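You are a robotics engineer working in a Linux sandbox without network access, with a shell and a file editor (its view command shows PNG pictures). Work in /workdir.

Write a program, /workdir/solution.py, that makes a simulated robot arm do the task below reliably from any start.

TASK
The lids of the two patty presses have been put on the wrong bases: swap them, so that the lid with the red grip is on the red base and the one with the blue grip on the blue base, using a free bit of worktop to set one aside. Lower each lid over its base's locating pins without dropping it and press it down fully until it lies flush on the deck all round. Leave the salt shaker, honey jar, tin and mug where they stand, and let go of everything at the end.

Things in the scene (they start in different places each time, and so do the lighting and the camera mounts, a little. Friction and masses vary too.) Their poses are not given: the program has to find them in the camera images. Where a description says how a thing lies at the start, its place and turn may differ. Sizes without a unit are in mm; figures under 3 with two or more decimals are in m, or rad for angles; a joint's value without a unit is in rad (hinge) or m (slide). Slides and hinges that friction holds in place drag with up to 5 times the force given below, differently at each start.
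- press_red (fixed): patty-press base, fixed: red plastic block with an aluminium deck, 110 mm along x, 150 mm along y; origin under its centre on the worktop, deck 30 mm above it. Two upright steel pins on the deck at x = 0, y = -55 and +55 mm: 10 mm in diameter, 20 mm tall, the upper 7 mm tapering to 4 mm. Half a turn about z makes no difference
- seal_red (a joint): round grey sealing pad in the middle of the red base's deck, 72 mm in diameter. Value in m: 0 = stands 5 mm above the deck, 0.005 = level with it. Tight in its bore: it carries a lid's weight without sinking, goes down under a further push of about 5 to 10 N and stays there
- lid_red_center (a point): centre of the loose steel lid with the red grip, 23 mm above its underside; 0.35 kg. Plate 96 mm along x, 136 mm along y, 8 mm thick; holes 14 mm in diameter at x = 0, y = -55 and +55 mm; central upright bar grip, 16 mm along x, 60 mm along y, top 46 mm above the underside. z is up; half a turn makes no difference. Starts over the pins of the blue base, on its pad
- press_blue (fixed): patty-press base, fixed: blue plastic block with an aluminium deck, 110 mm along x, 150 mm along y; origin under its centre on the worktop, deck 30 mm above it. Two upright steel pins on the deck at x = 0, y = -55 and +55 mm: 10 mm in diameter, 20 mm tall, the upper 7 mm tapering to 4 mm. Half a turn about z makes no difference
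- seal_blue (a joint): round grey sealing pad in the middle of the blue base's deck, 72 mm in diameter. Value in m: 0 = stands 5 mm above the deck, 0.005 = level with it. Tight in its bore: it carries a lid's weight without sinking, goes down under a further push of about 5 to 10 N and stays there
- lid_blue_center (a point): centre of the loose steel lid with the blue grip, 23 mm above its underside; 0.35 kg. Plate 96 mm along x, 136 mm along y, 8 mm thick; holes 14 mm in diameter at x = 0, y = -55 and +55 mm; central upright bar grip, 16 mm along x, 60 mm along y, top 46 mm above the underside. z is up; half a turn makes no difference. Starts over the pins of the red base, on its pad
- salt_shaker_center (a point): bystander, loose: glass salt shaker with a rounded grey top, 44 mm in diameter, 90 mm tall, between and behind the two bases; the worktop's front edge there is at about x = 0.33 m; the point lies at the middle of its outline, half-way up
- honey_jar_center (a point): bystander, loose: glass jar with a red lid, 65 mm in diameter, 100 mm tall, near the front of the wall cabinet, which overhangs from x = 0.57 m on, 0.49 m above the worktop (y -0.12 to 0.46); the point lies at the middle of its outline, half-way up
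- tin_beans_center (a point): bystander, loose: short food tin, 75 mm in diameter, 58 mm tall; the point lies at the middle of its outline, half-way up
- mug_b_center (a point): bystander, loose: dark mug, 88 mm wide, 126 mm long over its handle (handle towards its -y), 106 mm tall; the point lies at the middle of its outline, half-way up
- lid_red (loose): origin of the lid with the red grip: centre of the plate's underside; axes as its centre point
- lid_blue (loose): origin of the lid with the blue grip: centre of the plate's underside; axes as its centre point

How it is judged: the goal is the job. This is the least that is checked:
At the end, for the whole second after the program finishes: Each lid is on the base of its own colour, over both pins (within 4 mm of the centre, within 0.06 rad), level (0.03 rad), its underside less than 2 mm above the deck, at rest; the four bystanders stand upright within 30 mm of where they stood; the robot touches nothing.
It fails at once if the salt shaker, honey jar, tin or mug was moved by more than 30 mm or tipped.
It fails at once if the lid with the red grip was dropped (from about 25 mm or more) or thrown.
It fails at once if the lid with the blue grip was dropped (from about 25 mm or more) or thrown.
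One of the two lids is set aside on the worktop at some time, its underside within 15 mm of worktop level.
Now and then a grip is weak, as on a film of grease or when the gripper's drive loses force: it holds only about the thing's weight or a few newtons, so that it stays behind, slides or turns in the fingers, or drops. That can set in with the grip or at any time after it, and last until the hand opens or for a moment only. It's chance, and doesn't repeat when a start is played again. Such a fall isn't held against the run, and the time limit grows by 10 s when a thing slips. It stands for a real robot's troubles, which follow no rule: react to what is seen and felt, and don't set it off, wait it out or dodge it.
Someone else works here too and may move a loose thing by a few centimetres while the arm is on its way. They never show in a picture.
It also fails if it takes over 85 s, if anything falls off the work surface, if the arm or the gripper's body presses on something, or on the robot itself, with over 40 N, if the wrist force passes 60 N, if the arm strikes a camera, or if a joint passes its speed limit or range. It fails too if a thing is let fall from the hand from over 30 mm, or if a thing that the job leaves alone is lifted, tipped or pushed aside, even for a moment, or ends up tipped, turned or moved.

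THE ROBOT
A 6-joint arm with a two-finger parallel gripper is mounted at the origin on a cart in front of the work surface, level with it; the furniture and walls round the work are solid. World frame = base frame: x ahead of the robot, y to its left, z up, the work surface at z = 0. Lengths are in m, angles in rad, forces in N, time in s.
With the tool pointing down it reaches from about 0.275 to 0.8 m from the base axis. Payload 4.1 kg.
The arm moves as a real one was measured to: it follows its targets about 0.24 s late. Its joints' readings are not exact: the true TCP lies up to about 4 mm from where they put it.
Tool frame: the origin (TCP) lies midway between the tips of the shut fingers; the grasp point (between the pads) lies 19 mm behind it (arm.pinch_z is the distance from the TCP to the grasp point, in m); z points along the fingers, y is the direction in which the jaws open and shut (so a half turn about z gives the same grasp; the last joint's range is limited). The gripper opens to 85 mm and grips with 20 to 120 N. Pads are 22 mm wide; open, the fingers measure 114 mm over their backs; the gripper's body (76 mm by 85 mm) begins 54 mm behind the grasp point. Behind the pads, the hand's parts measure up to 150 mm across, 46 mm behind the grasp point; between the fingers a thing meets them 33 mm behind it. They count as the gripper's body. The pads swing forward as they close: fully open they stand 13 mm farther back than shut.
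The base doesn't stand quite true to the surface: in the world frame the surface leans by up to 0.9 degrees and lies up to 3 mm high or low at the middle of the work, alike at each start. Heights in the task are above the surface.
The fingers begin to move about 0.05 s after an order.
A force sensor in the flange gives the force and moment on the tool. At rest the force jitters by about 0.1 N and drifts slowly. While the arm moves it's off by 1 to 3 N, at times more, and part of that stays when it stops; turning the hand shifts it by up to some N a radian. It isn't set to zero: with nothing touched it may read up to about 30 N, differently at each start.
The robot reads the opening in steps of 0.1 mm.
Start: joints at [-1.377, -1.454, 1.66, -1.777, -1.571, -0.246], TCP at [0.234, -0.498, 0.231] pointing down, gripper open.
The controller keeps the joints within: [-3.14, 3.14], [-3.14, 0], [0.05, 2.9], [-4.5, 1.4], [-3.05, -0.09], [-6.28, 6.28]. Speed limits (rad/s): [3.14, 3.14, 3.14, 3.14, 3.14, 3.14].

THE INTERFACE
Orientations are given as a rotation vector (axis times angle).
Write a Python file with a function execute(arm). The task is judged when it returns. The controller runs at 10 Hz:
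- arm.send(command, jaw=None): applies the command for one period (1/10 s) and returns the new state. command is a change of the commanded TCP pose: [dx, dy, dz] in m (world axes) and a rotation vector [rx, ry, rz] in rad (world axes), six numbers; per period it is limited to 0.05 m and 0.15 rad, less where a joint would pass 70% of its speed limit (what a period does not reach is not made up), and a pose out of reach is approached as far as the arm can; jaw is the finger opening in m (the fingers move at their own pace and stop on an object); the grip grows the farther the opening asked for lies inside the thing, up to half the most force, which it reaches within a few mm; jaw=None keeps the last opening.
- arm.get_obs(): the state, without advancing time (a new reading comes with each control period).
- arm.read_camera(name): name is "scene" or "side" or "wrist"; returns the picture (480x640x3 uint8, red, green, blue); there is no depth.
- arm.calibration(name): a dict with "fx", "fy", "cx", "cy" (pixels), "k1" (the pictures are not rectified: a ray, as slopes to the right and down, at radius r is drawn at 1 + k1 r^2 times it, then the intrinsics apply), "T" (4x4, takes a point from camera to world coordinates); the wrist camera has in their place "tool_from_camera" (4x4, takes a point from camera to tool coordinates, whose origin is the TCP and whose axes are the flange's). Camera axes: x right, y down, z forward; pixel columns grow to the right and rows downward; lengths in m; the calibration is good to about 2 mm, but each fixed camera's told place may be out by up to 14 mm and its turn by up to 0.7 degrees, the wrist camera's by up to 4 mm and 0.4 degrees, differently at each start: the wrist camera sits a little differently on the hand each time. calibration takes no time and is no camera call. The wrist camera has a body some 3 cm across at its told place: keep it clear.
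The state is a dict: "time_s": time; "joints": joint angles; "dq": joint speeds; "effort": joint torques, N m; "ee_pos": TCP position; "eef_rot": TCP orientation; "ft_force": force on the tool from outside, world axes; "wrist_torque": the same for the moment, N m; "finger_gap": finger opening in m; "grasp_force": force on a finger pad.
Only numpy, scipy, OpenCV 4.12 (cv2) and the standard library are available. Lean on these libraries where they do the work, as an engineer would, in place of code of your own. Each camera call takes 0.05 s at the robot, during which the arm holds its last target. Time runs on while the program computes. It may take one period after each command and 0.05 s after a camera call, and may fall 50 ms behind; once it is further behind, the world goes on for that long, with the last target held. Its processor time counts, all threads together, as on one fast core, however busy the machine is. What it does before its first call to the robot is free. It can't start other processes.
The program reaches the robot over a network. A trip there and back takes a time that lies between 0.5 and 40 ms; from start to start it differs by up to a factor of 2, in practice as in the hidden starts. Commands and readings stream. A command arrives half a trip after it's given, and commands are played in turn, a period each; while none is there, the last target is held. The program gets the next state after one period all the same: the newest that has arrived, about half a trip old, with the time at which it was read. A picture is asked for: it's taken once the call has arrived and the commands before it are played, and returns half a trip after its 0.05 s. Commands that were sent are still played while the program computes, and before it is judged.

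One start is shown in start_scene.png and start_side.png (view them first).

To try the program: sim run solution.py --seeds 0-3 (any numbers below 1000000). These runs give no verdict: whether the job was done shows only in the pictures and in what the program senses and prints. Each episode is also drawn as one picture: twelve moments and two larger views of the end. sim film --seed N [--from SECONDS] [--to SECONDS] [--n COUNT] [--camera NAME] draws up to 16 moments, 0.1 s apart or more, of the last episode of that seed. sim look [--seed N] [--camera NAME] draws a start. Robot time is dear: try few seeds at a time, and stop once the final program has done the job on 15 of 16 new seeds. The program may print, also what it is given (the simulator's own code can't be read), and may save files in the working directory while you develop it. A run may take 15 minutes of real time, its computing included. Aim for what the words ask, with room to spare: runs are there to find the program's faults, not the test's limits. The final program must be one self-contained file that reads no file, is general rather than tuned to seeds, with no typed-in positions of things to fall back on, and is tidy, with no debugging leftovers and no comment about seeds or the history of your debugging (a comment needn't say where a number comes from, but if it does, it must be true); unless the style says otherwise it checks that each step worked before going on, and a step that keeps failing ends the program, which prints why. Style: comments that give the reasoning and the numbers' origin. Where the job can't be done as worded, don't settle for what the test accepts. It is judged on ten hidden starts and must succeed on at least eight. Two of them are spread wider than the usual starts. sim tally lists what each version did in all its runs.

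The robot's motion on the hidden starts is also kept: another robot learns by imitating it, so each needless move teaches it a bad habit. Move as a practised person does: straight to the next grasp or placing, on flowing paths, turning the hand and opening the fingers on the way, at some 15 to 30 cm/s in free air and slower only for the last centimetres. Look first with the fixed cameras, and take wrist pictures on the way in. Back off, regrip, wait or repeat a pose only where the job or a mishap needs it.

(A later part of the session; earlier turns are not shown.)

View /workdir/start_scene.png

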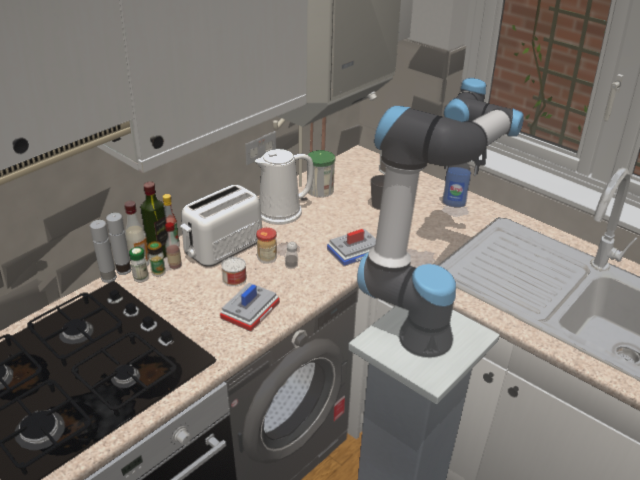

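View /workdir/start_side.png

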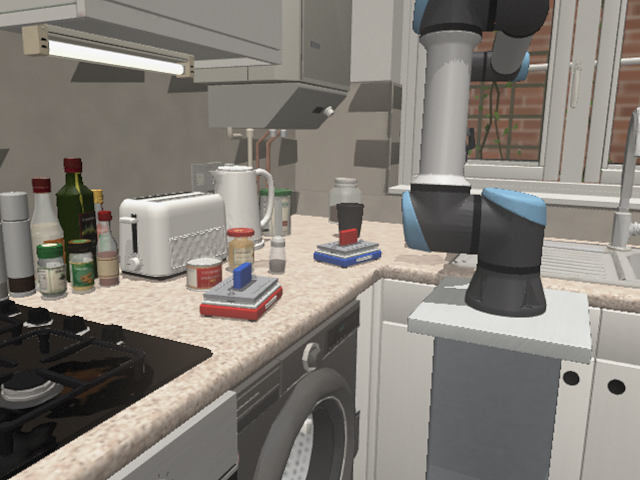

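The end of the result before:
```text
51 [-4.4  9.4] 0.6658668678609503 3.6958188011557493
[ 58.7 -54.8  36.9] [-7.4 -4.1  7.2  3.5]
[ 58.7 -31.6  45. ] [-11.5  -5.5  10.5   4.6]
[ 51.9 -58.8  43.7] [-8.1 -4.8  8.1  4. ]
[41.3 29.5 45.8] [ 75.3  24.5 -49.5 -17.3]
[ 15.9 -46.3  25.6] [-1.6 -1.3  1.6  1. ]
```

```bash
cd /workdir && wc -l solution.py && sed -n 1,480p solution.py
```

```bash
cd /workdir && sed -n 480,1000p solution.py
```

```text
1130 solution.py
"""Swap the lids of two patty presses.

The fixed cameras find both presses to a few centimetres. On the way in, the wrist camera fits
the known shapes to the picture's edges and maps the bare worktop. The nearer lid is set aside,
the other one is carried across and pressed home, and then the first one is. Bases and held lids
are measured with the same camera from the same side, so that the errors of the camera's mount
and of the joints' readings drop out of the placing.
"""
from collections import deque, namedtuple

import cv2
import numpy as np
from numpy.linalg import inv, norm
from scipy.interpolate import interp1d
from scipy.optimize import least_squares
from scipy.spatial.transform import Rotation

cv2.setNumThreads(1)  # all threads' time is charged, so more of them gain nothing

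# The worktop's lean in the robot's frame, dz/dx and dz/dy. It is the same at each start, and was
# fitted to the heights at which lids were gripped.
SLOPE = np.array([0.0, 0.0098])


class Failure(Exception):
    """A step that can't be made to work. It ends the program."""


class Mishap(Exception):
    """Something went wrong that another try can put right."""


# ------------------------------------------------------------------ poses (4x4 matrices)

def pose(position=(0, 0, 0), rotvec=(0, 0, 0)):
    T = np.eye(4)
    T[:3, :3] = cv2.Rodrigues(np.array(rotvec, float))[0]
    T[:3, 3] = position
    return T


def upright(x, y, z, yaw):
    return pose((x, y, z), (0, 0, yaw))


def level(x, y, z, yaw):
    """The pose of a thing that lies flat on the worktop, or parallel to it."""
    return pose((x, y, z), (SLOPE[1], -SLOPE[0], 0)) @ upright(0, 0, 0, yaw)


def raised(T, height):
    return T @ pose((0, 0, height))


def apply(T, points):
    return points @ T[:3, :3].T + T[:3, 3]


def turn_between(A, B):
    """The rotation vector, in world axes, that turns A into B."""
    return Rotation.from_matrix(B[:3, :3] @ A[:3, :3].T).as_rotvec()


def blend(A, B, share):
    T = pose(rotvec=share * turn_between(A, B)) @ A
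    T[:3, 3] = A[:3, 3] + share * (B[:3, 3] - A[:3, 3])
    return T


def yaw_of(T):
    return np.arctan2(T[1, 0], T[0, 0])


def tilt_of(T):
    return np.arccos(np.clip(T[2, 2], -1, 1))


def unit(v):
    return v / np.maximum(norm(v, axis=-1, keepdims=True), 1e-12)


# ------------------------------------------------------------------ shapes

# A box with rounded edges, and what marks its outline in a picture: it is more "coloured",
# more "grey" or more "dark" than what lies round it, or there is "any" step.
Box = namedtuple("Box", "low high radius mark")


def centred_box(size_x, size_y, bottom, top, radius, mark):
    return Box(np.array([-size_x / 2, -size_y / 2, bottom]),
               np.array([size_x / 2, size_y / 2, top]), radius, mark)


# The sizes are the task's. The dark foot under the grip, the step between block and deck and the
# radii were measured in wrist pictures.
PLATE = centred_box(0.096, 0.136, 0.0, 0.008, 0.0, "any")
FOOT = centred_box(0.030, 0.074, 0.008, 0.009, 0.0, "dark")
GRIP = centred_box(0.016, 0.060, 0.005, 0.046, 0.004, "coloured")
BLOCK = centred_box(0.110, 0.150, 0.002, 0.024, 0.004, "coloured")
DECK = centred_box(0.1045, 0.1455, 0.022, 0.030, 0.002, "grey")
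LID, BASE = (PLATE, FOOT, GRIP), (BLOCK, DECK)
DECK_HEIGHT = 0.030
PAD_HEIGHT = 0.035
PIN_HEIGHT = 0.050
OTHER = {"red": "blue", "blue": "red"}
TINT = {"red": np.float32([1, -0.5, -0.5]), "blue": np.float32([-0.5, -0.5, 1])}


def corners(box):
    return np.array(np.meshgrid(*zip(box.low, box.high))).reshape(3, -1).T


def fingertip(gap):
    """The tips' z in the tool frame: they swing back by 13 mm, mostly when nearly open."""
    return -0.013 * (gap / 0.085) ** 3


def finger_boxes(gap):
    """Boxes in the tool frame that cover the fingers as the wrist camera sees them: half width,
    extent outwards from the pad's face, extent back from the tip."""
    tip, boxes = fingertip(gap), []
    for half_width, inner, outer, front, back in (
            (0.012, -0.001, 0.009, 0.001, 0.038), (0.008, 0.0, 0.016, 0.016, 0.045),
            (0.016, -0.001, 0.020, 0.040, 0.080), (0.012, 0.0, 0.036, 0.052, 0.080)):
        for side in (-1, 1):
            y = sorted((side * (gap / 2 + inner), side * (gap / 2 + outer)))
            boxes.append(Box(np.array([-half_width, y[0], tip - back]),
                             np.array([half_width, y[1], tip - front]), 0.0, "dark"))
    return boxes


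# ------------------------------------------------------------------ pictures

class View:
    """A picture, with the pose of its camera and, for the wrist camera, of the hand."""

    def __init__(self, image, calibration, camera, hand=None, gap=None):
        self.image, self.camera, self.hand = image, camera, hand
        self.eye = camera[:3, 3]
        self.focal = np.array([calibration["fx"], calibration["fy"]])
        self.centre = np.array([calibration["cx"], calibration["cy"]])
        self.k1 = calibration["k1"]
        self.blocked = np.zeros(image.shape[:2], np.uint8)
        if gap is not None:
            for box in finger_boxes(gap):
                fill(self.blocked, self.project(apply(hand, corners(box))), 1)

    def project(self, points):
        q = (points - self.eye) @ self.camera[:3, :3]
        # Slopes over 1 are outside every picture, and the distortion would fold them back in.
        s = np.clip(q[..., :2] / np.maximum(q[..., 2:], 1e-3), -1, 1)
        return s * (1 + self.k1 * (s * s).sum(-1, keepdims=True)) * self.focal + self.centre

    def on_plane(self, pixel, z):
        slopes = (np.array(pixel, float) - self.centre) / self.focal
        slopes = cv2.undistortPoints(slopes.reshape(1, 1, 2), np.eye(3), np.array([self.k1, 0, 0, 0]))
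        ray = self.camera[:3, :3] @ np.append(slopes, 1)
        return self.eye + ray * (z - self.eye[2]) / ray[2]

    def colour_mask(self, colour):
        """Red or blue, in proportion to the brightness so that shadows don't matter. The limits
        are low enough for the plastic in hazy light, and far above the beige worktop."""
        r, g, b = cv2.split(np.float32(self.image))
        level = (r + g + b) / 3 + 8
        return np.uint8(r - g > 0.42 * level if colour == "red" else b - g > 0.22 * level)


def fill(canvas, pixels, value):
    cv2.fillConvexPoly(canvas, cv2.convexHull(np.int32(pixels * 16)), value, shift=4)


def search_lid(view, colour, z, base_colour=None, near=None, within=np.inf):
    """Rough pose of a level lid at height z, on a base if base_colour is given: round each blob
    of the grip's colour, match a drawing of the coloured parts at each of 12 turns.
    Returns (score, pose); a perfect match scores 1."""
    colours = [colour] + ([base_colour] if base_colour else [])
    masks = [view.colour_mask(c) for c in colours]
    # +1 where the colour is, -1 where it isn't, 0 behind the fingers and outside the picture.
    evidence = np.dstack([(2 * m.astype(np.float32) - 1) * (1 - view.blocked) for m in masks])
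    best = (0.0, None)
    _, _, stats, centroids = cv2.connectedComponentsWithStats(masks[0])
    for area, centroid in zip(stats[1:, cv2.CC_STAT_AREA], centroids[1:]):
        if area < 20:
            continue
        seed = view.on_plane(centroid, z + 0.03)
        pixel = norm(seed - view.eye) / view.focal[0]
        if (area * pixel ** 2 < 2.5e-4 or seed[0] < 0.1 or not 0.2 < norm(seed[:2]) < 0.9
                or near is not None and norm(seed[:2] - near[:2]) > within):
            continue  # smaller than a quarter of the grip's top, or not where it is looked for
        # Work at 2.5 mm a pixel: a 96-pixel drawing, slid by up to 16 pixels either way.
        zoom = pixel / 0.0025
        origin = view.project(seed - (0, 0, 0.03)) - 64 / zoom
        window = cv2.warpAffine(evidence, np.c_[np.eye(2), -origin] * zoom, (128, 128))
        for yaw in np.arange(-6, 6) * np.pi / 12:
            T = upright(seed[0], seed[1], z, yaw)
            parts = [(T, PLATE, 9), (T, GRIP, 1)]
            if base_colour:
                parts = [(raised(T, -z), BLOCK, 2), (raised(T, -z), DECK, 9)] + parts
            drawing = np.zeros((96, 96), np.uint8)
            for frame, box, label in parts:
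                fill(drawing, (view.project(apply(frame, corners(box))) - origin) * zoom - 16, label)
            weights = []
            for label in range(1, len(colours) + 1):
                inside = np.uint8(drawing == label)
                ring = cv2.dilate(inside, np.ones((7, 7), np.uint8)) - inside
                weights.append(inside / max(inside.sum(), 1) - ring / max(ring.sum(), 1))
            template = np.float32(np.dstack(weights)) / (2 * len(colours))
            _, score, _, at = cv2.minMaxLoc(cv2.matchTemplate(window, template, cv2.TM_CCORR))
            if score > best[0]:
                x, y, _ = view.on_plane(view.project(seed) + (np.array(at) - 16) / zoom, seed[2])
                best = (score, upright(x, y, z, yaw))
    return best


def outline(box, eye):
    """Points every 4 mm on the box's outline as seen from eye, with the directions along the
    outline and out of it. On the plate, the rim of the top face shows too."""
    ends = np.array([box.low + box.radius, box.high - box.radius])
    facing = np.array([eye < ends[0], eye > ends[1]])
    points, along = [], []
    for k, i, j in ((0, 1, 2), (1, 0, 2), (2, 0, 1)):
        n = int((ends[1, k] - ends[0, k]) / 0.004)
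        for a, b in ((0, 0), (0, 1), (1, 0), (1, 1)):
            if facing[a, i] != facing[b, j] or box is PLATE and j == 2 and b == 1:
                p = np.empty((n, 3))
                p[:, i], p[:, j] = ends[a, i], ends[b, j]
                p[:, k] = np.linspace(*ends[:, k], 2 * n + 1)[1::2]
                points.append(p)
                along.append(np.tile(np.eye(3)[k], (n, 1)))
    points, along = np.vstack(points), np.vstack(along)
    out = unit(np.cross(along, points - eye))
    out *= np.sign(((points - ends.mean(0)) * out).sum(1, keepdims=True))
    return points + box.radius * out, along, out


def hidden(points, eye, solids):
    """Which points are out of sight behind any of the (pose, box) solids."""
    result = np.zeros(len(points), bool)
    for T, box in solids:
        back = inv(T)
        p = apply(back, points)
        sight = apply(back, eye) - p + 1e-12
        a, b = (box.low - p) / sight, (box.high - p) / sight
        result |= np.maximum(a, b).min(1) > np.maximum(np.minimum(a, b).max(1), 0.02)
    return result


def find_edges(view, T, box, colour, solids, reach):
    """Look up to reach pixels across the box's outline for the step that marks it. Returns the
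    model points, the pixels found for them, the normals there, and how many points were tried."""
    p, along, out = outline(box, apply(inv(T), view.eye))
    uv = view.project(apply(T, p))
    seen = (uv > 4).all(1) & (uv < (635, 475)).all(1)
    seen[seen] = view.blocked[np.int32(uv[seen, 1]), np.int32(uv[seen, 0])] == 0
    seen &= ~hidden(apply(T, p - 0.0005 * out), view.eye, solids)
    p, along, out, uv = p[seen], along[seen], out[seen], uv[seen]
    if not len(p):
        return p, uv, uv, 0
    tangent = view.project(apply(T, p + 0.002 * along)) - uv
    normal = unit(tangent[:, ::-1] * (1, -1))
    normal *= np.sign(((view.project(apply(T, p + 0.001 * out)) - uv) * normal).sum(1, keepdims=True))
    # Averaging along the outline keeps true edges and smears speckle and the shadows' ragged rims.
    steps = np.arange(-reach - 2, reach + 3)
    grid = (uv[:, None, None] + steps[:, None, None] * normal[:, None, None]
            + np.linspace(-1, 1, 5)[:, None] * tangent[:, None, None])
    profile = cv2.remap(view.image, np.float32(grid).reshape(len(p), -1, 2), None, cv2.INTER_LINEAR,
                        borderMode=cv2.BORDER_REPLICATE).reshape(len(p), -1, 5, 3).mean(2)
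    drop = profile[:, :-2] - profile[:, 2:]
    level = (profile[:, :-2] + profile[:, 2:]).mean(2) / 2 + 8
    if box.mark == "any":  # but not the step to a base's coloured rim, which runs close by
        step = np.hypot(drop.mean(2), 2 * (drop[..., 0] - drop[..., 2]))
        strength = step / level / 0.07 * (np.ptp(drop, axis=2) < 0.2 * level)
    else:
        step = -drop.mean(2) if box.mark == "dark" else drop @ TINT[colour]
        step = -step if box.mark == "grey" else step
        strength = step / level / 0.15
    peak = (step[:, 1:-1] >= step[:, :-2]) & (step[:, 1:-1] > step[:, 2:]) & (strength[:, 1:-1] > 1)
    merit = peak * np.minimum(strength[:, 1:-1], 3) / (1 + 2 * (steps[2:-2] / reach) ** 2)
    rows, best = np.arange(len(p)), merit.argmax(1)
    a, b, c = (step[rows, best + k] for k in range(3))
    offset = best - reach + 0.5 * (a - c) / np.minimum(a - 2 * b + c, -1e-6)
    found, pixels = merit[rows, best] > 0, uv + offset[:, None] * normal
    # The plate's upper and lower edge may both find the same step: it belongs to the nearer one.
    twins = ((np.abs(p[:, None, :2] - p[:, :2]).sum(2) < 1e-6) & found & (box is PLATE)
             & (np.abs(((pixels[:, None] - pixels) * normal).sum(2)) < 1))
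    beaten = (twins & (np.abs(offset)[:, None] > np.abs(offset))).any(1)
    found &= ~beaten
    return p[found], pixels[found], normal[found], len(p) - beaten.sum()


# count: outline points that lie within a pixel of an edge; share: of those tried;
# spread: standard deviations of the position, in the thing's axes.
Fit = namedtuple("Fit", "pose count share spread")


def fit_shape(view, start, stages, colour, doubt, solids=(), own=()):
    """Fit a shape's pose to the picture. stages are (boxes, reach in pixels); doubt is how far
    start may be out, along and about its own axes; own are its boxes that can hide others."""
    doubt, x = np.array(doubt, float), np.zeros(6)

    def placed(x):
        return start @ pose(x[:3] * doubt[:3], x[3:] * doubt[3:])

    def misses(x):
        return ((view.project(apply(placed(x), points)) - pixels) * normals).sum(1)

    def residuals(x):  # Cauchy loss on the edges only, plain squares on the prior
        e, scale = misses(x), reach / 5
        return np.concatenate([np.sign(e) * scale * np.sqrt(np.log1p((e / scale) ** 2)), x])

    for boxes, reach in stages:
        T = placed(x)
        found = [find_edges(view, T, box, colour, [*solids, *((T, b) for b in own if b is not box)], reach)
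                 for box in boxes]
        points, pixels, normals = (np.vstack([f[k] for f in found]) for k in range(3))
        if len(points) < 8:
            return Fit(start, 0, 0.0, doubt[:3])
        solution = least_squares(residuals, x, method="lm", max_nfev=45, xtol=1e-3, ftol=1e-3)
        x = solution.x
    count = int((np.abs(misses(x)) < 1).sum())
    spread = np.sqrt(np.diag(inv(solution.jac.T @ solution.jac)))[:3] * doubt[:3]
    return Fit(placed(x), count, count / sum(f[3] for f in found), spread)


def fit_lid(view, start, colour, doubt):
    """Grip and foot first: nothing else looks like them, whereas several lines run beside the
    plate's edge."""
    core = (FOOT, GRIP)
    return fit_shape(view, start, [(core, 10), (core, 5), (LID, 4), (LID, 3)], colour, doubt, own=[GRIP])


def fit_grip(view, start, colour):
    """Only the position, from grip and foot, or None. Close to the deck this is the steadier
    measure: in bright light the plate merges with the deck, and then seems up to 2 mm too high."""
    core = (FOOT, GRIP)
    fit = fit_shape(view, start, [(core, 10), (core, 5), (core, 3)], colour,
                    (0.001, 0.003, 0.005, 1e-5, 1e-5, 1e-5), own=[GRIP])
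    return fit.pose if fit.count >= 22 and fit.share >= 0.65 else None


def fit_base(view, start, colour, lid_pose, doubt):
    return fit_shape(view, start, [(BASE, 6), (BASE, 3)], colour, doubt,
                     solids=[(lid_pose, PLATE), (lid_pose, GRIP)])


def true_mount(image, calibration, gap):
    """The wrist camera's told place is up to 4 mm out, twice the play of the pins in the holes.
    The inner outline of the black pads is at a known place in the tool frame, and corrects it."""
    told = np.array(calibration["tool_from_camera"])
    view, tip = View(image, calibration, told), fingertip(gap)
    outlines = [np.array([[0.011, y, tip], [-0.011, y, tip], [-0.011, y, tip - 0.03]])
                for y in np.array([-0.5, 0.5]) * (gap + 0.001)]  # the pads look 1 mm wider apart
    rows = int(view.project(outlines[0][0])[1]) + np.arange(25, 100, 2)

    def columns(shift):
        return np.array([np.interp(rows, *view.project(o + shift).T[::-1]) for o in outlines])

    grey = cv2.GaussianBlur(np.float32(image).mean(2), (0, 0), 1)[rows]
    slope = np.gradient(grey, axis=1) / np.sqrt(grey + 10)  # favours the step down to black
    in_range = np.abs(np.arange(640) - columns(0)[..., None]) < 20
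    seen = (slope * np.array([1, -1])[:, None, None] * in_range).argmax(2)
    fit = least_squares(lambda mm: np.append(columns(mm / 1000) - seen, mm / 3), np.zeros(3), loss="cauchy")
    if np.median(np.abs(fit.fun)) > 1:
        raise Failure("the fingers aren't where the wrist camera should see them")
    return pose(-fit.x / 1000) @ told


def convincing(fit, share):
    """Whether the fit explains that share of a lid's outline, which has some 200 points in all.
    In sharp pictures a true fit explains 65 to 90 %; blur and glare take it down to about 45 %."""
    return fit.count >= 60 and fit.share >= share and fit.spread.max() < 0.0015


def facing_robot(T):
    """Of a lid's or base's two equal poses, the one that needs the smaller turn of the hand."""
    return T if T[0, 0] >= 0 else T @ pose(rotvec=(0, 0, np.pi))


# ------------------------------------------------------------------ the worktop

FRONT_EDGE = 0.33  # given by the task, for the stretch in front of the robot
CABINET_FRONT = 0.57
TALLEST = 0.106  # the mug; whatever isn't known to be lower counts as this tall
CELL = 0.005


class Worktop:
    """A map of where the wrist camera has seen bare worktop."""

    def __init__(self):
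        xs, ys = np.arange(0.1, 0.8, CELL), np.arange(-0.75, 0.65, CELL)
        self.cells = np.dstack([*np.meshgrid(xs, ys, indexing="ij"), np.zeros((len(xs), len(ys)))])
        # Running sums for a mean of how unlike worktop each cell looks, from 0 to 1.
        self.unlike = np.zeros(self.cells.shape[:2], np.float32)
        self.weight = np.zeros_like(self.unlike)

    def add(self, view, known):
        """Take in a picture; known lists the (pose, box, height) of things that hide the ground."""
        blocked = view.blocked.copy()
        for T, box, _ in known:
            for part in (box, GRIP) if box is PLATE else (box,):
                fill(blocked, view.project(apply(T, corners(part))), 1)
        uv = np.float32(view.project(self.cells))
        seen, well_clear = (cv2.remap(1 - cv2.dilate(blocked, np.ones((n, n), np.uint8)), uv, None,
                                      cv2.INTER_NEAREST) > 0 for n in (9, 61))
        x = self.cells[..., 0]
        sample = well_clear & (x > FRONT_EDGE + 0.01) & (x < CABINET_FRONT)
        if sample.sum() < 250:
            return
        # Average the colour with the weight on the darker pixels, which bright light doesn't clip.
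        small = cv2.resize(np.float32(view.image), None, fx=0.5, fy=0.5, interpolation=cv2.INTER_AREA)
        green = small[..., 1]
        weight = np.clip(cv2.dilate(green, np.ones((9, 9), np.uint8)) / (green + 1) - 1, 0.01, 0.1)
        mean = cv2.blur(small * weight[..., None], (7, 7)) / cv2.blur(weight, (7, 7))[..., None]
        _, g, b = cv2.split(cv2.remap(mean, uv / 2, None, cv2.INTER_LINEAR) + 4)
        # The beige worktop is equally yellow in light and shade. The hardest thing to tell from it,
        # the shaker's glass, is at least 0.013 less so; honey and the wooden floor are far more so.
        # The arm's shadow keeps about 0.35 of the brightness, the mug far less.
        yellow = (g - b) / (g + b)
        yellow -= np.median(yellow[sample])
        dark = g < 0.22 * np.median(g[sample])
        unlike = np.clip(np.maximum(-yellow / 0.008 - 0.5, yellow / 0.015 - 1) + 2 * dark, 0, 1)
        # Older sightings fade, since a thing may have been moved.
        self.unlike[seen] = 0.7 * self.unlike[seen] + unlike[seen]
        self.weight[seen] = 0.7 * self.weight[seen] + 1

    def index(self, points):
        """(row, column) of each point, as floats."""
        return (points[..., :2] - self.cells[0, 0, :2]) / CELL

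    def at(self, grid, points):
        i = np.clip(np.int32(self.index(points).round()), 0, np.array(grid.shape) - 1)
        return grid[i[..., 0], i[..., 1]]

    def not_bare(self):
        """Cells not seen, or unlike worktop over some 20 mm: seams and stains are narrower."""
        unlike = np.where(self.weight > 0, self.unlike / np.maximum(self.weight, 1), 1)
        return np.uint8(cv2.GaussianBlur(unlike, (0, 0), 0.006 / CELL) > 0.42)

    def heights(self, known):
        """How high things may stand in each cell; known lists (pose, box, height)."""
        unknown, heights = self.not_bare(), np.zeros(self.weight.shape, np.float32)
        unknown[(self.cells[..., 0] < FRONT_EDGE + 0.003) & (np.abs(self.cells[..., 1]) < 0.45)] = 0
        for T, box, height in sorted(known, key=lambda thing: thing[2]):
            fill(heights, self.index(apply(T, corners(box)))[:, ::-1], height)
        unknown[cv2.dilate(heights, np.ones((5, 5), np.uint8)) > 0] = 0
        unknown = cv2.morphologyEx(unknown, cv2.MORPH_OPEN, np.ones((4, 4), np.uint8))
        return np.maximum(heights, np.float32(TALLEST) * unknown)

    def free_spot(self, source, goal, known):
        """The place (x, y, yaw) to set a lid aside that makes the least detour from source to goal
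        with room to spare, or None."""
        to_clutter = cv2.distanceTransform(1 - self.not_bare(), cv2.DIST_L2, 5) * CELL
        to_tall = cv2.distanceTransform(np.uint8(self.heights(known) < TALLEST - 0.001), cv2.DIST_L2, 5) * CELL
        spots = self.cells[::2, ::2][to_clutter[::2, ::2] > PLATE.high[0]]
        radius = norm(spots, axis=1)
        spots = spots[(radius > 0.33) & (radius < 0.7) & (spots[:, 0] < CABINET_FRONT)]
        detour = norm(spots[:, :2] - source[:2, 3], axis=1) + norm(spots[:, :2] - goal[:2, 3], axis=1)
        # The hand's widest parts come down to 77 mm, lower than the shaker, jar and mug; the
        # camera, 84 mm to one side, comes lower than a bottle.
        hand = np.vstack([footprint(0.072, 0.035), [0, -0.1, 0]])
        best = (np.inf, None)
        yaws = np.array([yaw_of(source), yaw_of(goal)])
        for yaw in (*yaws, yaws.mean(), 0.0) if len(spots) else ():
            turn = upright(0, 0, 0, yaw)
            plate = spots[:, None] + apply(turn, footprint(*PLATE.high[:2]))
            ground = self.at(to_clutter, plate).min(1)
            air = np.minimum(self.at(to_tall, plate).min(1),
                             self.at(to_tall, spots[:, None] + apply(turn, hand)).min(1))
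            cost = (detour + 0.05 * np.abs(yaws - yaw).sum()
                    + 6 * np.maximum(0.03 - ground, 0) + 6 * np.maximum(0.04 - air, 0))
            cost[(ground < 0.014) | (air < 0.019)] = np.inf
            if cost.min() < best[0]:
                best = (cost.min(), (*spots[cost.argmin(), :2], yaw))
        return best[1]


def footprint(half_x, half_y):
    """Points about 15 mm apart over a rectangle: closer than the narrowest thing on the map."""
    axes = [np.linspace(-h, h, int(2 * h / 0.015) + 2) for h in (half_x, half_y)]
```

```text
    axes = [np.linspace(-h, h, int(2 * h / 0.015) + 2) for h in (half_x, half_y)]
    return np.array(np.meshgrid(*axes, [0.0])).reshape(3, -1).T


# ------------------------------------------------------------------ paths

PERIOD = 0.1
SPEED = 0.27
ACCELERATION = 0.7
TURN_RATE = 1.0  # well under the controller's 1.5 rad/s, which would cut commands short
HEADROOM = 0.022  # the arm's lag cuts corners by up to about 10 mm
SIDE_MARGIN = 0.022
LOOK_HEIGHT = 0.15  # the TCP clears every bystander, and the wrist the wall cabinet


def arch(start, goal, worktop, heights, extent, hang, lowest):
    """Points of an arch from above start to above goal that is just high enough, and how far
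    across each one is, from 0 to 1.

    The moving thing covers `extent` (half sizes along the tool's x and y) and reaches `hang`
    below the TCP. The arch's top is at least `lowest`; it may bow sideways round tall things."""
    a, b = start[:3, 3], goal[:3, 3]
    span = norm((b - a)[:2])
    share = (1 - np.cos(np.linspace(0, np.pi, 41))) / 2  # dense where the arch is steep
    # The side margin tapers off at the ends, so that a neighbour that is being left behind, or is
    # not quite reached, doesn't count as one to be crossed.
    margins = np.minimum(SIDE_MARGIN, 0.006 + 0.6 * span * np.minimum(share, 1 - share))
    points = footprint(*(np.array(extent) + SIDE_MARGIN))
    outlines = np.array([np.clip(points, -np.append(extent, 0) - m, np.append(extent, 0) + m)
                         @ blend(start, goal, smooth(s))[:3, :3].T for s, m in zip(share, margins)])
    sideways = unit(np.cross((0, 0, 1), b - a))
    options = []
    for bow in np.array([0, -0.08, 0.08, -0.16, 0.16, -0.24, 0.24]) * min(span, 0.4):
        track = a + share[:, None] * (b - a) + bow * (4 * share * (1 - share))[:, None] * sideways
        below = worktop.at(heights, track[:, None] + outlines).max(1)
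        near_edge = bow != 0 and track[:, 0].min() < min(FRONT_EDGE + 0.06, a[0], b[0]) - 0.001
        options.append((0.3 * abs(bow) + below.max() + 0.1 * below.mean() + near_edge, track, below))
    _, track, below = min(options, key=lambda option: option[0])

    need = below + HEADROOM + hang
    # The pins stand 20 mm into a lid and the fingers 34 mm round a grip: that much is straight.
    # On the way down, a little more gives the lagging arm time to get over the goal.
    need[0], need[-1] = max(need[0], min(a[2] + 0.035, 0.11)), max(need[-1], b[2] + 0.05)
    top = max(need.max() + 0.008, lowest, min(max(need[0], need[-1]) + min(0.022, span / 6), LOOK_HEIGHT))
    # Quarter ellipses, up to 90 mm wide, join the upright ends to the level middle.
    width = np.clip(span / 2, 1e-6, 0.09)
    rising, falling = (np.sqrt(1 - (1 - np.minimum(s * span / width, 1)) ** 2) for s in (share, 1 - share))
    leave, arrive = (max(floor, ((need - top * g) / (1 - g + 1e-9)).max())
                     for floor, g in ((a[2], rising), (b[2], falling)))
    if a[2] > top:
        rising = share  # already higher than it need be: glide down all the way
    track[:, 2] = top + (leave - top) * (1 - rising) + (arrive - top) * (1 - falling)
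    # The way down follows the tool's axis, which matters for a lid that lies tilted.
    track[:, :2] += share[:, None] * goal[:2, 2] / goal[2, 2] * (track[-1, 2] - b[2])
    return track, share


class Path:
    """Straight up from start, over in an arch and straight down onto goal, with its timing. If
    start is already above goal, to within slack, it is only the way down."""

    def __init__(self, start, goal, slack, last_speed, *surroundings):
        self.start, self.goal = start, goal
        a, b = start[:3, 3], goal[:3, 3]
        angle = norm(turn_between(start, goal))
        if norm((b - a)[:2]) < slack and angle < 10 * slack:
            track, share = np.array([a, (*b[:2], (a[2] + b[2]) / 2)]), np.array([0, 1])
        else:
            track, share = arch(start, goal, *surroundings)
        self.descent = track[-1, 2] - b[2]

        points = np.vstack([a, track, b])
        shares = np.concatenate([[0], share, [1]])
        lengths = np.hypot(norm(np.diff(points, axis=0), axis=1),
                           np.diff(smooth(shares)) * angle * SPEED / TURN_RATE) + 1e-9
        along = np.concatenate([[0], np.cumsum(lengths)])
        s = np.linspace(0, along[-1], 200)
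        self.points = interp1d(along, points, axis=0)(s)
        self.shares = np.interp(s, along, shares)
        left = along[-1] - s
        bend = norm(np.gradient(np.gradient(self.points, s, axis=0), s, axis=0), axis=1)
        speed = np.minimum(np.clip(np.sqrt(1.2 / (bend + 1e-6)), 0.14, SPEED), last_speed + 3 * left)
        speed[0] = 0.01
        # The fastest profile under these limits that speeds up and slows down at ACCELERATION.
        speed = np.sqrt((speed ** 2 + 2 * ACCELERATION * np.abs(s[:, None] - s)).min(1))
        self.times = np.concatenate([[0], np.cumsum(2 * np.diff(s) / (speed[1:] + speed[:-1]))])

    def at(self, time, goal):
        """The pose at that time, with the path bent over to end at a newer goal."""
        share = smooth(np.interp(time, self.times, self.shares))
        T = blend(self.start, goal, share)
        T[:3, 3] = [np.interp(time, self.times, c) for c in self.points.T]
        # A change of height applies at once: it may be a lid that now hangs lower in the fingers.
        T[:3, 3] += (share, share, 1) * (goal[:3, 3] - self.goal[:3, 3])
        return T


def smooth(share):
    return share * share * (3 - 2 * share)


# ------------------------------------------------------------------ the arm

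OPEN = 0.05  # 17 mm beside the grip on each side
SHUT = 0.0
PICTURE_TIME = 0.07  # a camera call and its trip


class Robot:
    def __init__(self, arm):
        self.arm = arm
        self.states = deque([arm.get_obs()], maxlen=6)
        self.target = self.hand
        self.jaw = None
        self.chores = deque()  # computing put off until a command is playing, when it costs no time
        self.calibration = arm.calibration("wrist")
        image = arm.read_camera("wrist")
        self.mount = true_mount(image, self.calibration, self.gap)
        self.first_view = View(image, self.calibration, self.hand @ self.mount, self.hand, self.gap)

    @property
    def hand(self):
        return pose(self.states[-1]["ee_pos"], self.states[-1]["eef_rot"])

    @property
    def force(self):
        return np.array(self.states[-1]["ft_force"])

    @property
    def gap(self):
        return self.states[-1]["finger_gap"]

    @property
    def holding(self):
        """Whether the shut fingers are held apart by the 16 mm grip."""
        return self.jaw == SHUT and self.gap > 0.01

    @property
    def grip_is_weak(self):
        """A sound grip presses with 58 to 64 N."""
        return self.states[-1]["grasp_force"] < 50

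    def step(self, T=None):
        """One period towards the pose T, or holding the last one."""
        T = self.target if T is None else T.copy()
        # The wrist's top is 0.33 m above the TCP and 0.04 m in radius; the cabinet hangs at 0.49 m.
        T[2, 3] = min(T[2, 3], 0.155 + 2 * max(CABINET_FRONT - 0.05 - T[0, 3], 0))
        move, turn = T[:3, 3] - self.target[:3, 3], turn_between(self.target, T)
        # Stay within the controller's limits, or our record of its target would drift.
        share = 1 / max(1, norm(move) / 0.045, norm(turn) / 0.145)
        self.states.append(self.arm.send(share * np.concatenate([move, turn]), jaw=self.jaw))
        self.target = blend(self.target, T, share)
        if self.chores:
            self.chores.popleft()()

    def settle(self, within=0.001):
        """Let the lagging arm catch up with its target."""
        for _ in range(10):
            if norm(self.hand[:3, 3] - self.target[:3, 3]) < within:
                return
            self.step()

    def look(self, camera="wrist"):
        image = self.arm.read_camera(camera)
        before, after = self.states[-1], self.arm.get_obs()
        self.states.append(after)
        if camera != "wrist":
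            calibration = self.arm.calibration(camera)
            return View(image, calibration, np.array(calibration["T"]))
        # The picture is older than the state that comes with it by the call's 0.05 s and a little.
        share = 1 - 0.055 / max(after["time_s"] - before["time_s"], 0.05)
        hand = blend(pose(before["ee_pos"], before["eef_rot"]), self.hand, share)
        return View(image, self.calibration, hand @ self.mount, hand, self.gap)

    def follow(self, path, watch, check, spacing):
        """Move along the path. Every few periods, watch(view) gives the goal as it is now known;
        check() is called each period and raises Mishap to stop."""
        goal = newest = path.goal
        rest = self.force
        end = path.times[-1]
        time, steps, owed = 0.0, 0, 0.0
        while time < end or norm((newest - goal)[:3, 3]) > 0.0003:
            steps += 1
            picture = steps % spacing(end - time) == 0 and time + 1.5 * PERIOD < end
            # The arm's target stands still during a picture: make that up half before, half after.
            advance = PERIOD + owed + picture * PICTURE_TIME / 2
            owed = picture * PICTURE_TIME / 2
            shift = norm((newest - goal)[:3, 3])
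            if shift > 0.006 and self.target[2, 3] - goal[2, 3] < path.descent + 0.02:
                advance /= 3  # a large correction must be over before the hand is down
            time += advance
            goal = blend(goal, newest, 1 if shift < 0.002 else min(0.6, 0.015 / shift))
            self.step(path.at(time, goal))
            if norm(self.force - rest) > 22 and self.hand[2, 3] - goal[2, 3] > 0.003:
                self.step(blend(self.target, self.hand, 1.0))
                raise Mishap("bumped into something")
            check()
            if picture:
                newest = watch(self.look())
                steps = 0


# ------------------------------------------------------------------ the job

# The hand on a lid, in the lid's frame: jaws across the grip, tips 4 mm above the plate, and the
# camera towards the lid's -y, the side on which it is at the start.
GRASP = pose((0, 0, 0.012), (0, 0, -np.pi / 2)) @ pose(rotvec=(np.pi, 0, 0))
LEVEL_DOUBT = (0.005, 0.005, 0.005, 0.01, 0.01, 0.1)
TILTED_DOUBT = (0.008, 0.008, 0.015, 0.15, 0.15, 0.15)
HELD_DOUBT = (0.001, 0.003, 0.005, 0.08, 0.01, 0.01)  # the jaws leave a lid free to slide and swing
ATTEMPTS = 6


class Job:
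    def __init__(self, arm):
        self.robot = Robot(arm)
        self.worktop = Worktop()
        self.lids = {}  # last known poses, by colour
        self.bases = {}
        self.under = dict(OTHER)  # the base that each lid has not yet been lifted from
        self.offsets = {colour: [] for colour in OTHER}  # sightings of each base in its lid's frame
        self.fallen = set()  # lids that may lie tilted
        self.held = None  # the held lid's pose in the tool frame
        self.taken_from = None  # its pose when it was gripped
        self.spot = None  # where the first lid is set aside

    def say(self, text):
        print(f"{self.robot.states[-1]['time_s']:5.1f} s  {text}")

    def run(self):
        self.find_presses()
        near, far = sorted(self.lids, key=lambda c: norm(self.lids[c][:2, 3] - self.robot.hand[:2, 3]))
        # The best place to set a lid aside is between the presses, which takes 0.34 m between their
        # centres. The wrist camera sees that stretch on the way to the far lid.
        room_between = norm(self.lids[far][:2, 3] - self.lids[near][:2, 3]) > 0.34
        first = far if room_between else near
        self.move_lid(first, aside=True)
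        self.move_lid(OTHER[first])
        self.move_lid(first)
        self.withdraw()
        self.say("done: both lids lie flush on their own bases")

    def move_lid(self, colour, aside=False):
        for attempt in range(ATTEMPTS):
            try:
                if attempt:
                    self.recover(colour)
                    if aside and self.lies_aside(colour):
                        return
                if not self.robot.holding:
                    self.approach(colour)
                    if aside:
                        self.choose_spot(colour)
                    self.grip(colour)
                if aside:
                    self.set_aside(colour)
                else:
                    self.seat(colour)
                return
            except Mishap as mishap:
                self.say(f"{colour} lid: {mishap}")
        raise Failure(f"the {colour} lid could not be put in place in {ATTEMPTS} tries")

    # ---- seeing

    def find_presses(self):
        """Both presses, to a few centimetres. The scene camera looks down more steeply and places
        them better, but the arm may hide one from it. Other red or blue things score under 0.42."""
        views = [self.robot.look(name) for name in ("scene", "side")]
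        for colour in OTHER:
            (scene_score, scene), (side_score, side) = (
                search_lid(view, colour, PAD_HEIGHT, OTHER[colour]) for view in views)
            if max(scene_score, side_score) < 0.3:
                raise Failure(f"neither fixed camera shows the {colour} lid on its base")
            agree = min(scene_score, side_score) > 0.3 and norm((scene - side)[:2, 3]) < 0.12
            self.lids[colour] = scene if agree or scene_score > side_score else side
            self.bases[OTHER[colour]] = raised(self.lids[colour], -PAD_HEIGHT)
        self.survey(self.robot.first_view)

    def survey(self, view, but=None):
        """Note what a picture shows besides the lid that is being fetched."""
        if view.hand[2, 3] > 0.09:  # from lower down, too little of the picture is worktop
            def note():
                for colour in self.under.keys() - {but}:
                    self.track(view, colour)
                self.worktop.add(view, self.known_things())
            self.robot.chores.append(note)

    def track(self, view, colour):
        """Update a lying lid's pose, and its base's, if the picture shows them well."""
        guess = self.lids[colour]
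        if np.abs(view.project(guess[:3, 3]) - (320, 240)).max() > 420:
            return False
        doubt = TILTED_DOUBT if colour in self.fallen else LEVEL_DOUBT
        fit = fit_lid(view, guess, colour, doubt)
        if not convincing(fit, 0.7):
            _, found = search_lid(view, colour, guess[2, 3], near=guess[:3, 3], within=0.13)
            if found is not None:
                fit = max(fit, fit_lid(view, found, colour, doubt), key=lambda f: f.count)
        # A picture blurred by speed still serves to steer by; the last ones are taken slowly.
        if not convincing(fit, 0.42):
            return False
        lid = facing_robot(fit.pose)
        if colour not in self.fallen:
            lid = level(*lid[:3, 3], yaw_of(lid))
            seen = fit_grip(view, lid, colour)
            lid = lid if seen is None else seen
        self.lids[colour] = lid
        if colour in self.under:
            # The lid may be 2 mm off its base's centre. That offset is the same in every picture,
            # whatever the errors in the picture's own pose, so it can be averaged.
            centred, offsets = raised(lid, -PAD_HEIGHT), self.offsets[colour]
            base = fit_base(view, centred, self.under[colour], lid, (0.002, 0.002, 3e-4, 0.001, 0.001, 0.02))
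            offset = inv(centred) @ base.pose
            offsets.append((*np.clip(offset[:2, 3], -0.002, 0.002), yaw_of(offset),
                            base.count * (base.share * fit.share) ** 2 + 1e-3))
            x, y, yaw = np.average(np.array(offsets)[:, :3], axis=0, weights=np.array(offsets)[:, 3])
            self.bases[self.under[colour]] = centred @ upright(x, y, 0, yaw)
        return True

    def track_held(self, view, colour, thorough=False):
        """Update the held lid's pose in the hand; False if the picture doesn't show it."""
        seen = fit_grip(view, view.hand @ self.held, colour)
        if seen is not None:
            x, y, z = (inv(view.hand @ self.held) @ seen)[:3, 3]
            if np.hypot(x, y) < 0.001:  # a swing of 0.04 rad would shift the foot by that much
                self.held = raised(self.held, z)
                return True
        # It has slid a long way or swung about the grasp point, which takes the whole outline.
        tries = [(0, 0), (0.008, 0), (0.018, 0)]
        if thorough:
            tries += [(slide, swing) for swing in (0.2, -0.2, 0.45, -0.45) for slide in (0, 0.01, 0.02)]
        fits = []
        for slide, swing in tries:
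            moved = pose((0, 0, slide - 0.019), (0, swing, 0)) @ pose((0, 0, 0.019))
            fits.append(fit_lid(view, view.hand @ moved @ self.held, colour, HELD_DOUBT))
            if convincing(fits[-1], 0.75):
                break
        fit = max(fits, key=lambda f: f.count)
        if not convincing(fit, 0.58):
            return False
        seen = fit_grip(view, fit.pose, colour)
        self.held = inv(view.hand) @ (fit.pose if seen is None else seen)
        return True

    def find_lid(self, colour):
        """Find a lid that has fallen or isn't where it should be: from above its last known place,
        and failing that from above the places that the fixed cameras suggest."""
        place = self.lids[colour]
        for camera in (None, "scene", "side"):
            if camera:
                _, place = search_lid(self.robot.look(camera), colour, 0.01, near=place[:3, 3], within=0.35)
                if place is None:
                    place = self.lids[colour]
                    continue
            self.hover(place)
            view = self.robot.look()
            self.worktop.add(view, self.known_things(but=colour))
            _, guess = search_lid(view, colour, 0.02)
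            if guess is None:
                continue
            leans = [(0, 0)] + [(0.3 * np.cos(a), 0.3 * np.sin(a)) for a in np.arange(6) * np.pi / 3]
            starts = [guess @ pose((0, 0, 0.03), (*lean, 0)) @ pose((0, 0, -0.03)) for lean in leans]
            fit = max((fit_lid(view, T, colour, TILTED_DOUBT) for T in starts), key=lambda f: f.count)
            fit = fit_lid(view, fit.pose, colour, TILTED_DOUBT)
            if convincing(fit, 0.55):
                self.lids[colour] = facing_robot(fit.pose)
                self.say(f"{colour} lid found at {fit.pose[:3, 3].round(3)}, tilted by {tilt_of(fit.pose):.2f} rad")
                return
        raise Failure(f"the {colour} lid is nowhere to be seen with its grip up")

    def known_things(self, but=None):
        things = [(T, BLOCK, T[2, 3] + PIN_HEIGHT) for T in self.bases.values()]
        return things + [(T, PLATE, apply(T, np.vstack([corners(GRIP), corners(PLATE)]))[:, 2].max())
                         for colour, T in self.lids.items() if colour != but]

    def lies_aside(self, colour):
        """Whether the lid lies flat on the worktop, clear of the other lid's way."""
        lid = self.lids[colour]
        return (not self.robot.holding and lid[2, 3] < 0.01 and tilt_of(lid) < 0.05
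                and all(norm((lid - base)[:2, 3]) > 0.11 for base in self.bases.values()))

    # ---- moving

    def hover(self, place):
        goal = upright(place[0, 3], place[1, 3], LOOK_HEIGHT - GRASP[2, 3], yaw_of(facing_robot(place))) @ GRASP
        glide(self.robot, goal)

    def withdraw(self):
        goal = self.robot.target.copy()
        goal[2, 3] += 0.07
        glide(self.robot, goal)

    def approach(self, colour):
        """Bring the open fingers round the lid's grip, correcting by wrist pictures on the way."""
        robot, sightings = self.robot, []

        def watch(view):
            self.survey(view, but=colour)
            before = self.lids[colour]
            sightings.append(self.track(view, colour))
            _, _, above = to_go = robot.target[:3, 3] - before[:3, 3]
            if norm(to_go[:2]) < 0.03 and above < 0.085 and not any(sightings[-2:]):
                raise Mishap("not seen where it was expected")
            if norm(to_go[:2]) < 0.03 and above < 0.05 and norm((self.lids[colour] - before)[:2, 3]) > 0.012:
                raise Mishap("moved just as the hand came down")
            return self.lids[colour] @ GRASP

        robot.jaw = OPEN
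        # Only the fingers need room: the hand's wider parts begin 65 mm higher up. While a press
        # is still to be found exactly, go high enough for a wide view.
        path = Path(robot.target, self.lids[colour] @ GRASP, 0.012, 0.05, self.worktop,
                    self.worktop.heights(self.known_things()), (0.011, 0.04), 0.0, 0.14 if self.under else 0.11)
        robot.follow(path, watch, lambda: None, lambda time_left: 2 if time_left < 1.1 else 3)
        robot.settle(0.01)
        watch(robot.look())
        if not sightings[-1]:
            raise Mishap("not seen between the fingers")

    def choose_spot(self, colour):
        lid, ground = self.lids[colour], self.bases[OTHER[colour]]
        spot = self.worktop.free_spot(lid, self.bases[colour], self.known_things(but=colour))
        if spot is None:
            for share in (0.3, 0.6, 1.0):
                self.hover(blend(lid, self.bases[colour], share))
                self.worktop.add(self.robot.look(), self.known_things())
            raise Mishap("no free bit of worktop seen yet")
        x, y, yaw = spot
        self.spot = level(x, y, ground[2, 3] + SLOPE @ ((x, y) - ground[:2, 3]), yaw)

    def grip(self, colour):
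        robot = self.robot
        goal = self.lids[colour] @ GRASP
        if norm((goal - robot.target)[:3, 3]) > 0.002:
            glide(robot, goal)
        robot.jaw = SHUT
        for _ in range(10):
            robot.step(goal)
            if robot.states[-1]["grasp_force"] > 10 or robot.gap < 0.016:
                break
        view = robot.look()
        seen = fit_grip(view, self.lids[colour], colour)  # the jaws may have shifted it a little
        self.taken_from = self.lids[colour] if seen is None else seen
        self.held = inv(view.hand) @ self.taken_from
        if not (robot.holding and robot.gap < 0.019 and self.track_held(view, colour, thorough=True)):
            robot.jaw = OPEN
            raise Mishap("the fingers didn't close on the grip")
        if colour in self.under:
            # This picture, taken at rest, is the best in height and along the grip, in which
            # directions the jaws haven't moved the lid.
            _, y, z = (inv(self.lids[colour]) @ self.taken_from)[:3, 3]
            base = self.under.pop(colour)
            self.bases[base] = self.bases[base] @ pose((0, y, z))
        self.say(f"{colour} lid gripped at {(view.hand @ self.held)[:3, 3].round(4)}")

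    def carry(self, colour, place):
        """Bring the held lid to a pose, watching it in the hand."""
        robot, gripped, sightings = self.robot, self.held, [True]

        def check():
            self.check_held()
            self.lids[colour] = robot.hand @ self.held

        def watch(view):
            before = self.held
            sightings.append(self.track_held(view, colour))
            if not any(sightings[-2:]) or not sightings[-1] and norm((self.lids[colour] - place)[:3, 3]) < 0.06:
                raise Mishap("moved in the fingers")
            slid = norm((self.held - gripped)[:3, 3])
            lifted = norm((view.hand @ self.held - self.taken_from)[:3, 3])
            # A lid that slid for a moment and is firmly held again can go on. One that is sliding
            # out as it is lifted would fall on the way.
            if lifted < 0.02 and slid > (0.003 if robot.grip_is_weak else 0.008):
                raise Mishap("slides in the fingers as it is lifted")
            if norm((self.held - before)[:3, 3]) > 0.002:
                self.say(f"{colour} lid has slid by {1000 * slid:.0f} mm in the fingers")
            return place @ inv(self.held)

        hang = apply(self.held, corners(PLATE))[:, 2].max()
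        path = Path(robot.target, place @ inv(self.held), 0.003, 0.025, self.worktop,
                    self.worktop.heights(self.known_things(but=colour)), PLATE.high[1::-1], hang, 0.0)
        robot.follow(path, watch, check, lambda time_left: 3)

    def touch_down(self):
        """Lower the held lid until the ground takes its weight. The arm is about 23 N/mm stiff,
        so the target is never more than 1 mm below the hand."""
        robot = self.robot
        hanging = np.median([state["ft_force"][2] for state in robot.states])
        for _ in range(40):
            if robot.force[2] - hanging > 4:
                return
            self.check_held()
            T = robot.target.copy()
            T[2, 3] = min(T[2, 3], robot.hand[2, 3] - 0.001)
            robot.step(T)
        raise Mishap("no ground felt under it")

    def release(self):
        robot = self.robot
        unloaded = robot.target.copy()
        unloaded[2, 3] = robot.hand[2, 3]
        robot.jaw = OPEN
        robot.step(unloaded)
        for _ in range(5):
            if robot.gap > 0.022:
                return
            robot.step()
        raise Failure("the fingers don't open")

    def set_aside(self, colour):
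        place = self.spot
        self.carry(colour, raised(place, 0.001))
        self.touch_down()
        self.lids[colour] = self.robot.hand @ self.held
        self.release()
        self.fallen.discard(colour)
        self.say(f"{colour} lid set aside at {self.lids[colour][:3, 3].round(3)}, expected z {place[2,3]:.4f} got {self.lids[colour][2,3]:.4f}")

    def seat(self, colour):
        """Lower the lid over the pins until it begins to sink the pad, press it home, and let go."""
        robot, base = self.robot, self.bases[colour]
```

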